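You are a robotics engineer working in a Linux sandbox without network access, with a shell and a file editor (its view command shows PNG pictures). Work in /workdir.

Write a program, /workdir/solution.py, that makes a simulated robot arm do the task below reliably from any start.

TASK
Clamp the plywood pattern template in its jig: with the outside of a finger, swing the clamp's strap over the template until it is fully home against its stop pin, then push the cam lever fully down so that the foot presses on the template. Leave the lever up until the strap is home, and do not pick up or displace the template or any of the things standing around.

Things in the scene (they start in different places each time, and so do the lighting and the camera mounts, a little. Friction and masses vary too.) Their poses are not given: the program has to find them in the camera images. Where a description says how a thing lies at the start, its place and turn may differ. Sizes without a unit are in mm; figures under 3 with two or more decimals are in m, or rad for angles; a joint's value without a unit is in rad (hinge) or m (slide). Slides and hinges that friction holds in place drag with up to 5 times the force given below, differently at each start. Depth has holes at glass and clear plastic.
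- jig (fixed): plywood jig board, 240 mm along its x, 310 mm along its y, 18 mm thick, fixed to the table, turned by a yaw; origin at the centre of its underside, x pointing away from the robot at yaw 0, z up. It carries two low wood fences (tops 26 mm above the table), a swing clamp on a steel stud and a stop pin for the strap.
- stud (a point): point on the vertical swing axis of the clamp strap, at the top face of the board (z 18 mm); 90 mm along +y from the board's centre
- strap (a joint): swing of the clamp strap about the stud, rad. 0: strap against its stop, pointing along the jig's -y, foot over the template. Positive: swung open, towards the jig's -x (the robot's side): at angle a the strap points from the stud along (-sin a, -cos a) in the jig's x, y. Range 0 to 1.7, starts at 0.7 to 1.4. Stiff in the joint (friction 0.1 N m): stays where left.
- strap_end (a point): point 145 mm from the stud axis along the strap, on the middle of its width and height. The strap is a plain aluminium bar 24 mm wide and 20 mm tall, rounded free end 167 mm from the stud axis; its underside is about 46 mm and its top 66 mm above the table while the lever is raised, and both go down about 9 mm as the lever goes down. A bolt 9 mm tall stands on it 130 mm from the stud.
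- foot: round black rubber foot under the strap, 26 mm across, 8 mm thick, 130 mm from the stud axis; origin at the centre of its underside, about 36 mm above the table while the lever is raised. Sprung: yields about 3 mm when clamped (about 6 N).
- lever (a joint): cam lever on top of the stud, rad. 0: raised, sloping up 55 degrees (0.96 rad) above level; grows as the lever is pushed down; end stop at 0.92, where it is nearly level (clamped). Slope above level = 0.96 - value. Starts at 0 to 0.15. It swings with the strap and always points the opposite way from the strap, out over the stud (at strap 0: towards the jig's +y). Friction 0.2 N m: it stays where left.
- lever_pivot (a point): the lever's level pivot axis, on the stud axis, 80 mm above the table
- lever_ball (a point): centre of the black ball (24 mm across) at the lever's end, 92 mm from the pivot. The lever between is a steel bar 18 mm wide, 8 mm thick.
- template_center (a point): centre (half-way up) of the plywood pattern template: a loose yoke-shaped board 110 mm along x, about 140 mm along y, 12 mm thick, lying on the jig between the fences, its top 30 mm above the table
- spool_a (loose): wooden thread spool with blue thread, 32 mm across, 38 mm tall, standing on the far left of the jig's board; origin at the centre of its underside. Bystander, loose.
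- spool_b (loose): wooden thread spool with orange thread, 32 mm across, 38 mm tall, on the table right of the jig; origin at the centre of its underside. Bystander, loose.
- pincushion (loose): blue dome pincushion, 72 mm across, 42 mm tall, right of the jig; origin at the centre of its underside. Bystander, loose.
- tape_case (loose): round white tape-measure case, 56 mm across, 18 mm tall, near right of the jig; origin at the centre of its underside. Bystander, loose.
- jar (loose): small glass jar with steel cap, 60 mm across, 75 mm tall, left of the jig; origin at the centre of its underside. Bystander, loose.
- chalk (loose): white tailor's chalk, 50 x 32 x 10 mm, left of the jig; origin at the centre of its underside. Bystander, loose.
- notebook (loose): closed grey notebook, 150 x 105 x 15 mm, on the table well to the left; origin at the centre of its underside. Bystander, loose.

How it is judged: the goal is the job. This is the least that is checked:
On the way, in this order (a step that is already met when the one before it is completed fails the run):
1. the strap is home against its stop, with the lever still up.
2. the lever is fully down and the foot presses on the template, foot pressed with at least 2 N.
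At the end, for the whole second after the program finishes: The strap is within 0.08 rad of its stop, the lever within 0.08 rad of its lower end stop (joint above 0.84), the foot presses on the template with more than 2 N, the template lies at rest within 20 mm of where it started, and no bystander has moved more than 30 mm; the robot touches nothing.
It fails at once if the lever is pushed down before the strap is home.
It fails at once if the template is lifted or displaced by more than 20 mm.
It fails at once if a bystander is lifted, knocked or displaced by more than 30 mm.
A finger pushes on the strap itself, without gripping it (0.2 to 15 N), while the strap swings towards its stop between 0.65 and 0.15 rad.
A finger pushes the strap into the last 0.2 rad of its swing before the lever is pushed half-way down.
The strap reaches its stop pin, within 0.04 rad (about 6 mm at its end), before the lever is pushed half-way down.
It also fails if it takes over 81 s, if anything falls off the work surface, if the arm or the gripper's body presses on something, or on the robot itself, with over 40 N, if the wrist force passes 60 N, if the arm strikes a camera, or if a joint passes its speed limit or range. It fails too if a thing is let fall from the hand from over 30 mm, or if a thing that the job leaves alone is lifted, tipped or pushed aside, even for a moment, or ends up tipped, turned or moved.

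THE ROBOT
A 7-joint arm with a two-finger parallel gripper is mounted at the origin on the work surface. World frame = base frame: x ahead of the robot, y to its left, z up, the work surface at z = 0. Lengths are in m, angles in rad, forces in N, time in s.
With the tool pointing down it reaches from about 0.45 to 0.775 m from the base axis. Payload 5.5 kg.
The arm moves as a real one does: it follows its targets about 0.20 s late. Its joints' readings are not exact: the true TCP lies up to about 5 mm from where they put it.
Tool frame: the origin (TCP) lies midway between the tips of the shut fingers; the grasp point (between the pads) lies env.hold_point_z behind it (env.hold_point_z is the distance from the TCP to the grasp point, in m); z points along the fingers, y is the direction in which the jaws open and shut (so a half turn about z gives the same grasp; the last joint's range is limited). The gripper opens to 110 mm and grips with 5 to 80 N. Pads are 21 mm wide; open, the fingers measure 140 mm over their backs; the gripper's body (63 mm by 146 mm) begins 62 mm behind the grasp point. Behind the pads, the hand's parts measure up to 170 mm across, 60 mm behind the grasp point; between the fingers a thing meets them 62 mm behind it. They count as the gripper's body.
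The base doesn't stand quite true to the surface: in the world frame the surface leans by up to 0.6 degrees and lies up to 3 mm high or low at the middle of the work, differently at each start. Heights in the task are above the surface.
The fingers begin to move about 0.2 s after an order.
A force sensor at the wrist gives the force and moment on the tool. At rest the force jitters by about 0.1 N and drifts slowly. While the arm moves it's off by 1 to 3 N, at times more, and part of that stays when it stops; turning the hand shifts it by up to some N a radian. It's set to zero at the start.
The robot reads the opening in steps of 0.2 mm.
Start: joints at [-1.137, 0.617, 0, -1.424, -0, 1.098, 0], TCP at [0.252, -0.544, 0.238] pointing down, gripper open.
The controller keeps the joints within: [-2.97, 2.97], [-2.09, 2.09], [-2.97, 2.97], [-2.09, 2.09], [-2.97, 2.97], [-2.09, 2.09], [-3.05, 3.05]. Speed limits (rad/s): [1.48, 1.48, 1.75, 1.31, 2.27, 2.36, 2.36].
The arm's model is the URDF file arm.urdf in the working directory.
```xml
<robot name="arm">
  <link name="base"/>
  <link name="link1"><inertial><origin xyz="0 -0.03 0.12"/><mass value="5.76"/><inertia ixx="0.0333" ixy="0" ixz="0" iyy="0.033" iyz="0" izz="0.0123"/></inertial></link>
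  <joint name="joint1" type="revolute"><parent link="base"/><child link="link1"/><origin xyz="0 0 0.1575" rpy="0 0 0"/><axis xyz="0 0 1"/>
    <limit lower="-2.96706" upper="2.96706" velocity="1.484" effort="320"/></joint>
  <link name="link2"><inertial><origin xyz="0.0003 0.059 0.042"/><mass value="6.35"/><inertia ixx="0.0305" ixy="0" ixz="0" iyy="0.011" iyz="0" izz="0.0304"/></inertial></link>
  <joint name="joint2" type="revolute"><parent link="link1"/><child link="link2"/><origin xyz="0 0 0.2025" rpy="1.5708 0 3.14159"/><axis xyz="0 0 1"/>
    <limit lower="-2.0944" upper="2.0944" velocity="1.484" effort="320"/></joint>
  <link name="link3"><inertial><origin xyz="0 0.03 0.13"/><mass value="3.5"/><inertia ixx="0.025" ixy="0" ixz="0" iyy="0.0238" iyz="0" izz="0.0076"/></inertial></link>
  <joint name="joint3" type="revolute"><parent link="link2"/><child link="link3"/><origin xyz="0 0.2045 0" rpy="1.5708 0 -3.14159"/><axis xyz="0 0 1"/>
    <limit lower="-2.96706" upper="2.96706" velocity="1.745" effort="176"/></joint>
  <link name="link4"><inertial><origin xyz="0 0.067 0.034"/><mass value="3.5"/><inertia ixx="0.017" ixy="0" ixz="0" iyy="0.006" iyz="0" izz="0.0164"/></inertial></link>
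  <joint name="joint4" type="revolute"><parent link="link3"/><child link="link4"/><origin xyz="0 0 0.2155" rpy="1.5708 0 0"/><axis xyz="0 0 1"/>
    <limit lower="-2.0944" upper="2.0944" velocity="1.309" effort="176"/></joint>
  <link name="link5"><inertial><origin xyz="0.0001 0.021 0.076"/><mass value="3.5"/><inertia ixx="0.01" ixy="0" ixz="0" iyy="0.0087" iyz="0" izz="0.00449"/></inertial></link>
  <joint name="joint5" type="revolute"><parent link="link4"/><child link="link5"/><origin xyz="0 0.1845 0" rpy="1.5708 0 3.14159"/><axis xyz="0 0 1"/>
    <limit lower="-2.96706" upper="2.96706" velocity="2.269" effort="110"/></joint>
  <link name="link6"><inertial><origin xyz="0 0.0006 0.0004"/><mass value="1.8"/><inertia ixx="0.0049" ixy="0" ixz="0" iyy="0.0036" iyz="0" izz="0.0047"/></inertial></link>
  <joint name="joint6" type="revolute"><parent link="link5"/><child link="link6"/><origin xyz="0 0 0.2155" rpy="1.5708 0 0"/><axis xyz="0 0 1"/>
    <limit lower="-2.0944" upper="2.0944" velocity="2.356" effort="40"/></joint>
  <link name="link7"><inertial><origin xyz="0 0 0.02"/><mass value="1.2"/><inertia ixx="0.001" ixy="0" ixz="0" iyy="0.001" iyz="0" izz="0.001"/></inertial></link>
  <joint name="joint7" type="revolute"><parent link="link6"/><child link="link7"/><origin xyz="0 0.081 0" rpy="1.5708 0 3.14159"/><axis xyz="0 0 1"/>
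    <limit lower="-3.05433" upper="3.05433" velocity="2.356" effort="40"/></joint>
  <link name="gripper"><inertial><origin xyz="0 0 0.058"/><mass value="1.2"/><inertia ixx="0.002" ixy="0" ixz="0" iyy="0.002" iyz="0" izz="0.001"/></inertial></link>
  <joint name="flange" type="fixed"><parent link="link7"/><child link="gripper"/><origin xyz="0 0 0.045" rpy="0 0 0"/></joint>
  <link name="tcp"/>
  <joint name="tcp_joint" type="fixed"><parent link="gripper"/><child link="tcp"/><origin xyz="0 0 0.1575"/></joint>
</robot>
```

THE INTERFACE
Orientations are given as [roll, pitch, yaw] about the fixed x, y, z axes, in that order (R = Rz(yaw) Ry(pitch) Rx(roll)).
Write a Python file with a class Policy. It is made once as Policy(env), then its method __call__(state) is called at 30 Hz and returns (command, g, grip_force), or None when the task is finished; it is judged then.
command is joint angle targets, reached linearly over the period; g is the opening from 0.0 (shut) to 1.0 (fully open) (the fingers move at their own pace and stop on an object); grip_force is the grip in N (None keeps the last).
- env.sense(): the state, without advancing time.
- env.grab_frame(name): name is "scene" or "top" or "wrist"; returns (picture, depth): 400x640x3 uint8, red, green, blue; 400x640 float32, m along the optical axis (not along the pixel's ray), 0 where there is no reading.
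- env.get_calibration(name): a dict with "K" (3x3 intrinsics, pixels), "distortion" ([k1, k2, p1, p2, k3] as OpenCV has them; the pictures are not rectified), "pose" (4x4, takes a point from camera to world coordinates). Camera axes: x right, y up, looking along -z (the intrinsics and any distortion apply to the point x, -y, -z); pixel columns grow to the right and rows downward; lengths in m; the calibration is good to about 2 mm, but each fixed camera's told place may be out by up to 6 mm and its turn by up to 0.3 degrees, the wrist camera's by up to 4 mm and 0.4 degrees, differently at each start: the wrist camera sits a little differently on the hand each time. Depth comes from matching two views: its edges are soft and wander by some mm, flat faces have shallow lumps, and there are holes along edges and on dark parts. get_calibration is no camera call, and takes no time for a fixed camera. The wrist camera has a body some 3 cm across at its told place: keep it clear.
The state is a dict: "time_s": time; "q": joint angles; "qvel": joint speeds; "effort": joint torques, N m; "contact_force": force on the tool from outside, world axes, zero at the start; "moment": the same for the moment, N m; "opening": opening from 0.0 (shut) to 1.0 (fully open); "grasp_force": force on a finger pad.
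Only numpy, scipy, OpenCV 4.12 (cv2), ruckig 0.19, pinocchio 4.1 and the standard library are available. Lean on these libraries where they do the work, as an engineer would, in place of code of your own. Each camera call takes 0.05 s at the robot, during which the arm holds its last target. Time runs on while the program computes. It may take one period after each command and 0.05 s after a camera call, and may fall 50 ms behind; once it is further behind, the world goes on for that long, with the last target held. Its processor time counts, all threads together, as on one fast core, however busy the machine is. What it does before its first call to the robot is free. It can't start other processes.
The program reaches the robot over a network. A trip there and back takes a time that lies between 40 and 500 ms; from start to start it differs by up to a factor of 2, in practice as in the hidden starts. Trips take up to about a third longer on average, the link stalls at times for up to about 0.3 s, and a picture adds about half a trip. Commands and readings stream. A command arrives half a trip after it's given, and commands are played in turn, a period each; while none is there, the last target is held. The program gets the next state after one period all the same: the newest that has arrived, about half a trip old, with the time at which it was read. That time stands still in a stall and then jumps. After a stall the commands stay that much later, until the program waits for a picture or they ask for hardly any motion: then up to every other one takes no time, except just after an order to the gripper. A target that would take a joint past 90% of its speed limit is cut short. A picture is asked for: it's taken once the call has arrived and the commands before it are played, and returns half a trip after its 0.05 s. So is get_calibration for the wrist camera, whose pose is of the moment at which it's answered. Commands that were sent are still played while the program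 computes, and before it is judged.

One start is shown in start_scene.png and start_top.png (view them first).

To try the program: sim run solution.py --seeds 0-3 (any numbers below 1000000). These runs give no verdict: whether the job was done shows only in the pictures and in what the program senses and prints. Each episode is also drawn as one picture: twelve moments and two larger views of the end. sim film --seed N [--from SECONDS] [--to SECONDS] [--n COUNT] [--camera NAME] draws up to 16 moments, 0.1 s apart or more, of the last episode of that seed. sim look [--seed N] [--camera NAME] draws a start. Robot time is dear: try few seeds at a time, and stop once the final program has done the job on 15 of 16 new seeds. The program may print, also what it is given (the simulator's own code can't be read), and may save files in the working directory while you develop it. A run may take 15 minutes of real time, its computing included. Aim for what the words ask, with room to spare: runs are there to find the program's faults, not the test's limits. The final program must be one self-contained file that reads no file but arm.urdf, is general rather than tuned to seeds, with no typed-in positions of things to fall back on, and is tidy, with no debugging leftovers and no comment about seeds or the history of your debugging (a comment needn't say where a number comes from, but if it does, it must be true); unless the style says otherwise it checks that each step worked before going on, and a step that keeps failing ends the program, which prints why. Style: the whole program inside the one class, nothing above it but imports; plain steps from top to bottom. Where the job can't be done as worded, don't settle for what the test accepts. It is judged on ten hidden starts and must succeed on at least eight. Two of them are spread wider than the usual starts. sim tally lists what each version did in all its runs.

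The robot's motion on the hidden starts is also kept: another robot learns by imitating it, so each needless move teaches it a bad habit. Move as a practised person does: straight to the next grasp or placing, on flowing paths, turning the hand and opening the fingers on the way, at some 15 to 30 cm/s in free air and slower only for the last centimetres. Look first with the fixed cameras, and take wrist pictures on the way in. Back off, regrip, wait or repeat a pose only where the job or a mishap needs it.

View /workdir/start_scene.png

View /workdir/start_top.png

```bash
cd /workdir; ls -la; sim --help; sim run --help; sim look --help; sim film --help; nproc; python3 -V; pip list 2>/dev/null
```

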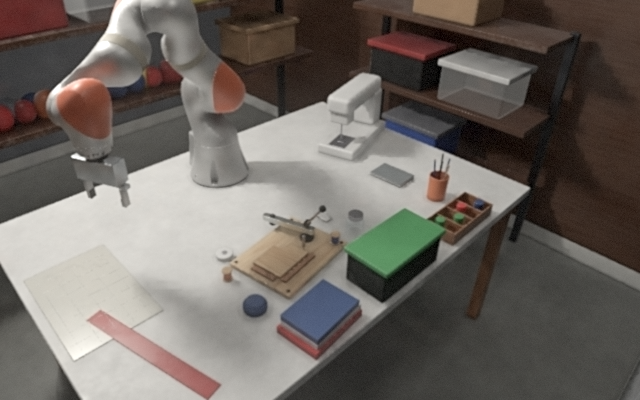

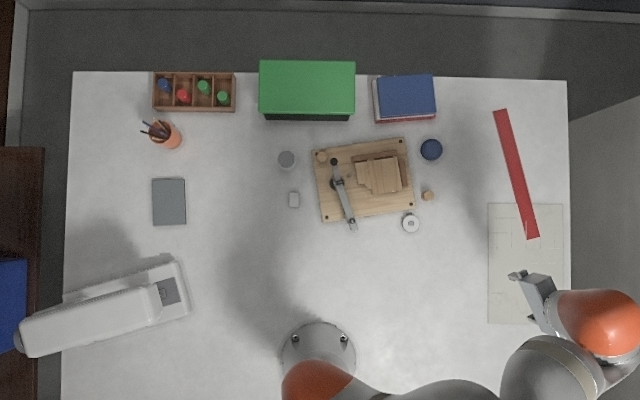

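```text
total 680
drwxr-xr-x  3 agent agent   4096 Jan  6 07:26 .
drwxr-xr-x 23 root  root    4096 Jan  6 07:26 ..
-rw-r--r--  1 agent agent   3287 Jan  1  1970 arm.urdf
drwxr-xr-x  2 agent agent   4096 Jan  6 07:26 pics
-rw-r--r--  1 agent agent 349881 Jan  1  1970 start_scene.png
-rw-r--r--  1 agent agent 325778 Jan  1  1970 start_top.png
usage: sim [-h] {run,look,film,tally} ...

positional arguments:
  {run,look,film,tally}

options:
  -h, --help            show this help message and exit
usage: sim run [-h] [--seeds SEEDS] [--film] program

positional arguments:
  program

options:
  -h, --help     show this help message and exit
  --seeds SEEDS
  --film
usage: sim look [-h] [--seed SEED] [--camera CAMERA]

options:
  -h, --help       show this help message and exit
  --seed SEED
  --camera CAMERA
usage: sim film [-h] [--seed SEED] [--from START] [--to STOP] [--n N]
                [--camera CAMERA]

options:
  -h, --help       show this help message and exit
  --seed SEED
  --from START
  --to STOP
  --n N
  --camera CAMERA
4
Python 3.13.15
```

```bash
cd /workdir; cat arm.urdf | head -5; ls pics; sim look --seed 1; sim look --seed 1 --camera wrist; sim tally; python3 -c "
import cv2
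for n,(x,y) in dict(scene=(210,180),top=(270,120)).items():
    a=cv2.imread(f'start_{n}.png')[y:y+130,x:x+180]
    cv2.imwrite(f'/tmp/z_{n}.png',cv2.resize(a,None,fx=6,fy=6,interpolation=cv2.INTER_CUBIC))
"; python3 -c "import matplotlib" ; python3 -c "import mujoco"
```

View /tmp/z_scene.png

View /tmp/z_top.png

```text
<robot name="arm">
  <link name="base"/>
  <link name="link1"><inertial><origin xyz="0 -0.03 0.12"/><mass value="5.76"/><inertia ixx="0.0333" ixy="0" ixz="0" iyy="0.033" iyz="0" izz="0.0123"/></inertial></link>
  <joint name="joint1" type="revolute"><parent link="base"/><child link="link1"/><origin xyz="0 0 0.1575" rpy="0 0 0"/><axis xyz="0 0 1"/>
    <limit lower="-2.96706" upper="2.96706" velocity="1.484" effort="320"/></joint>
picture: /workdir/pics/look_1.png
picture: /workdir/pics/look_2.png
no runs yet
Traceback (most recent call last):
  File "<string>", line 1, in <module>
    import matplotlib
ModuleNotFoundError: No module named 'matplotlib'
```

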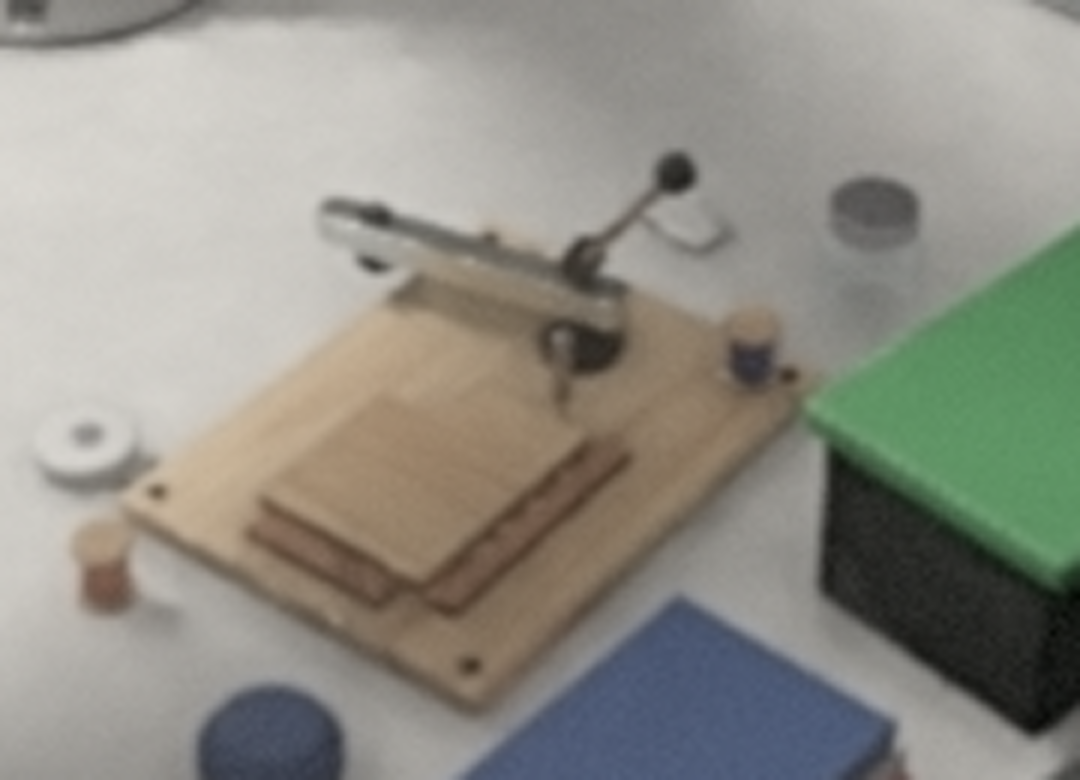

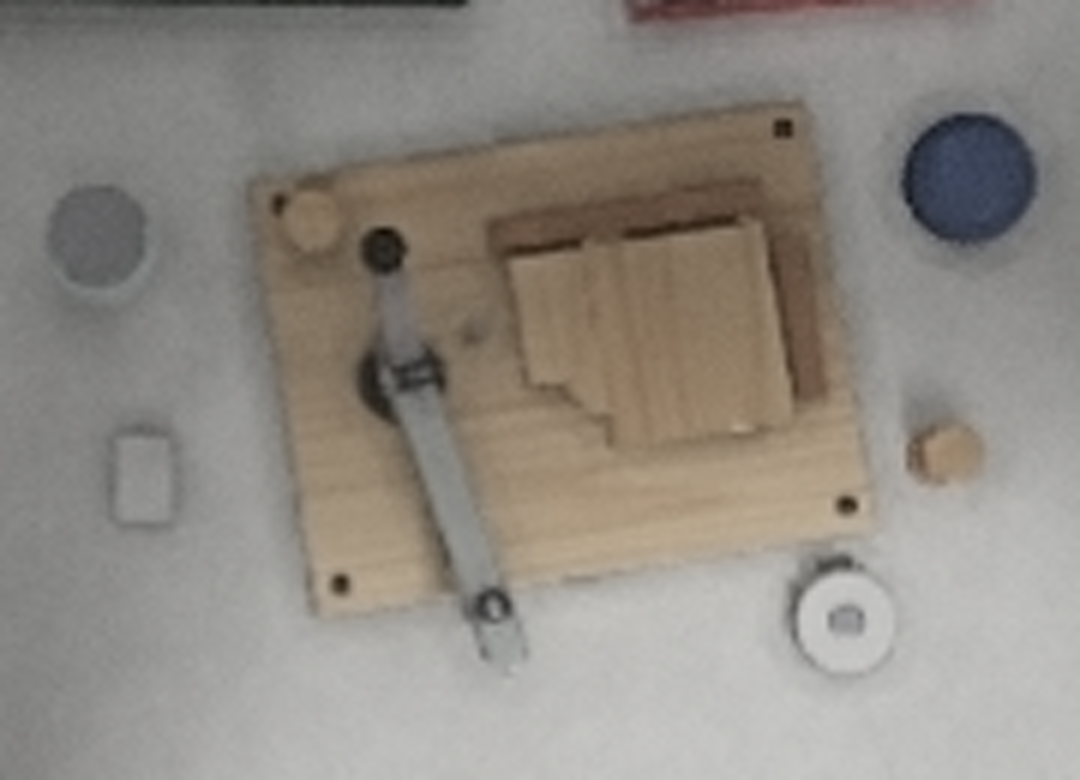

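View /workdir/pics/look_1.png

View /workdir/pics/look_2.png

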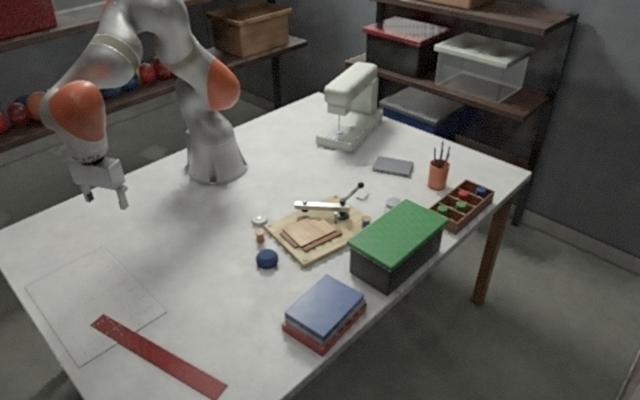

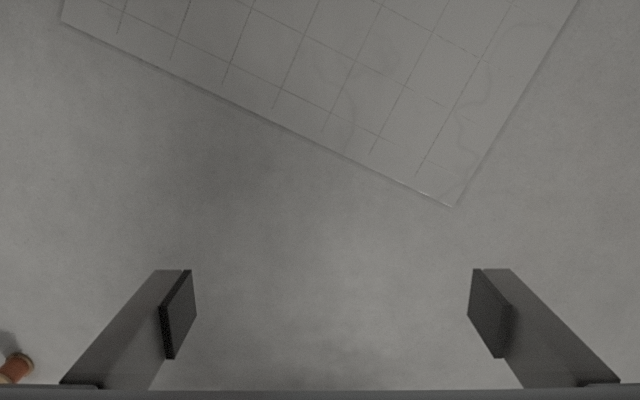

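```bash
cd /workdir; mkdir -p data; cat > probe.py <<'E'
import numpy as np, pickle, time, os
class Policy:
    def __init__(s, env):
        s.env=env
        d={}
        d['state']=env.sense()
        for n in ('top','scene','wrist'):
            d[n]=env.grab_frame(n)+(env.get_calibration(n),)
            print(n, env.sense()['time_s'])
        d['hold']=env.hold_point_z
        k=len([f for f in os.listdir('data') if f.startswith('p')])
        pickle.dump(d,open(f'data/p{k}_{int(time.time()*1000)%100000}.pkl','wb'))
        print(k,d['state'],d['hold'], [a for a in dir(env) if not a.startswith('_')])
    def __call__(s,state): return None
E
time sim run probe.py --seeds 0-5; ls data
```

```text
seed 0: ran (2.86 s)
  peaks (forces smoothed over 0.04 s; joint_speed as a share of its limit): {'wrist_N': 0.04, 'joint_speed': 0.0}
  printed:
    top 0.2667
    scene 0.75
    wrist 1.4333
    1 {'time_s': 0.0, 'q': array([-1.13700673e+00,  6.17296431e-01,  1.29731162e-05, -1.42439714e+00,
           -5.48632879e-08,  1.09828318e+00,  1.27299156e-05]), 'qvel': array([-0.00218728, -0.00076052, -0.00148695,  0.00043509,  0.00046851,
            0.00337701,  0.00036633]), 'effort': array([-1.48954893e-01, -5.98814841e+01, -5.32006095e-01,  2.47377579e+01,
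           -6.52484026e-01, -3.56752657e-03,  2.65668676e-02]), 'contact_force': array([0., 0., 0.]), 'moment': array([-0.00137056, -0.00088653, -0.00206154]), 'grasp_force': 0.0, 'opening': 0.9991764705882352} 0.0125 ['PlanningError', 'get_calibration', 'grab_frame', 'hold_point_z', 'sense']
seed 1: ran (3.18 s)
  peaks (forces smoothed over 0.04 s; joint_speed as a share of its limit): {'wrist_N': 0.04, 'joint_speed': 0.0}
  printed:
    top 0.35
    scene 0.8667
    wrist 1.7333
    0 {'time_s': 0.0, 'q': array([-1.13699864e+00,  6.17303869e-01,  1.49040933e-06, -1.42440518e+00,
            2.33345785e-06,  1.09830470e+00, -3.41717545e-06]), 'qvel': array([-0.00166787, -0.00018503,  0.00198208,  0.00148413,  0.00120199,
            0.00123748,  0.00067175]), 'effort': array([ 4.52534871e-01, -5.99220869e+01, -2.27077987e-01,  2.47368692e+01,
           -5.96109075e-01,  1.45421872e-02,  2.62078756e-02]), 'contact_force': array([0., 0., 0.]), 'moment': array([ 0.00203435, -0.0046545 ,  0.00137708]), 'grasp_force': 0.0, 'opening': 0.9991764705882352} 0.0125 ['PlanningError', 'get_calibration', 'grab_frame', 'hold_point_z', 'sense']
seed 2: ran (3.06 s)
  peaks (forces smoothed over 0.04 s; joint_speed as a share of its limit): {'wrist_N': 0.03, 'joint_speed': 0.0}
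  printed:
    top 0.3333
    scene 0.8
    wrist 1.6167
    3 {'time_s': 0.0, 'q': array([-1.13698767e+00,  6.17304245e-01,  6.81970984e-06, -1.42439767e+00,
           -6.64988853e-06,  1.09831123e+00,  2.03410027e-06]), 'qvel': array([ 0.00140901,  0.00036626,  0.00097993, -0.0020224 ,  0.00117976,
            0.0002301 ,  0.00028106]), 'effort': array([-2.89294597e-01, -5.98642764e+01, -6.29825128e-01,  2.47439072e+01,
           -6.51930160e-01, -2.95375956e-03, -4.62721029e-03]), 'contact_force': array([0., 0., 0.]), 'moment': array([ 0.00051234,  0.00267294, -0.00145578]), 'grasp_force': 0.0, 'opening': 0.9991764705882352} 0.0125 ['PlanningError', 'get_calibration', 'grab_frame', 'hold_point_z', 'sense']
seed 3: ran (2.88 s)
  peaks (forces smoothed over 0.04 s; joint_speed as a share of its limit): {'wrist_N': 0.03, 'joint_speed': 0.0}
  printed:
    top 0.3083
    scene 0.75
    wrist 1.4417
    2 {'time_s': 0.0, 'q': array([-1.13699557e+00,  6.17302683e-01, -1.40740950e-06, -1.42439860e+00,
            1.32653992e-05,  1.09830029e+00,  4.70033430e-06]), 'qvel': array([ 2.26443384e-04,  9.93190688e-04, -3.17192438e-04, -1.01939035e-03,
            1.07737426e-04, -2.86059842e-04, -8.78147867e-05]), 'effort': array([-6.00474756e-01, -6.00923535e+01, -7.86288252e-01,  2.46013796e+01,
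           -6.67319499e-01,  3.82488862e-02,  3.21256368e-02]), 'contact_force': array([0., 0., 0.]), 'moment': array([-0.00135395, -0.00188224, -0.00287826]), 'grasp_force': 0.0, 'opening': 0.9991764705882352} 0.0125 ['PlanningError', 'get_calibration', 'grab_frame', 'hold_point_z', 'sense']
seed 4: ran (3.22 s)
  peaks (forces smoothed over 0.04 s; joint_speed as a share of its limit): {'wrist_N': 0.03, 'joint_speed': 0.0}
  printed:
    top 0.375
    scene 0.9083
    wrist 1.7667
    5 {'time_s': 0.0, 'q': array([-1.13699671e+00,  6.17304316e-01,  4.52727501e-06, -1.42439208e+00,
            3.91063720e-06,  1.09829977e+00, -1.31884761e-05]), 'qvel': array([-4.73484253e-04, -1.13280580e-03, -7.00739191e-04, -2.14120566e-04,
            8.21157205e-04, -7.29524570e-04,  7.03445027e-06]), 'effort': array([ 3.60115309e-01, -6.00444701e+01, -3.15719213e-01,  2.46725046e+01,
           -6.32149119e-01,  5.13992297e-02, -1.15355815e-02]), 'contact_force': array([0., 0., 0.]), 'moment': array([ 0.00534614, -0.00383982,  0.00574114]), 'grasp_force': 0.0, 'opening': 0.9991764705882352} 0.0125 ['PlanningError', 'get_calibration', 'grab_frame', 'hold_point_z', 'sense']
seed 5: ran (2.78 s)
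  peaks (forces smoothed over 0.04 s; joint_speed as a share of its limit): {'wrist_N': 0.05, 'joint_speed': 0.0}
  printed:
    top 0.2667
    scene 0.6833
    wrist 1.3583
    4 {'time_s': 0.0, 'q': array([-1.13699500e+00,  6.17295623e-01,  2.38353990e-06, -1.42441112e+00,
            5.44339270e-06,  1.09828951e+00, -1.57656252e-05]), 'qvel': array([-0.00076553, -0.00168238,  0.00045997, -0.00017397,  0.00076466,
           -0.00272918, -0.00113113]), 'effort': array([-2.03190646e-01, -5.98141827e+01, -5.65529392e-01,  2.47412428e+01,
           -6.68659562e-01, -1.80173844e-02,  3.84096483e-02]), 'contact_force': array([0., 0., 0.]), 'moment': array([-0.00045181,  0.00120935,  0.00193861]), 'grasp_force': 0.0, 'opening': 0.9991764705882352} 0.0125 ['PlanningError', 'get_calibration', 'grab_frame', 'hold_point_z', 'sense']
6 run
p0_56009.pkl
p1_57167.pkl
p2_57270.pkl
p3_57605.pkl
p4_70017.pkl
p5_70532.pkl

real	0m26.909s
user	0m0.094s
sys	0m0.029s
```

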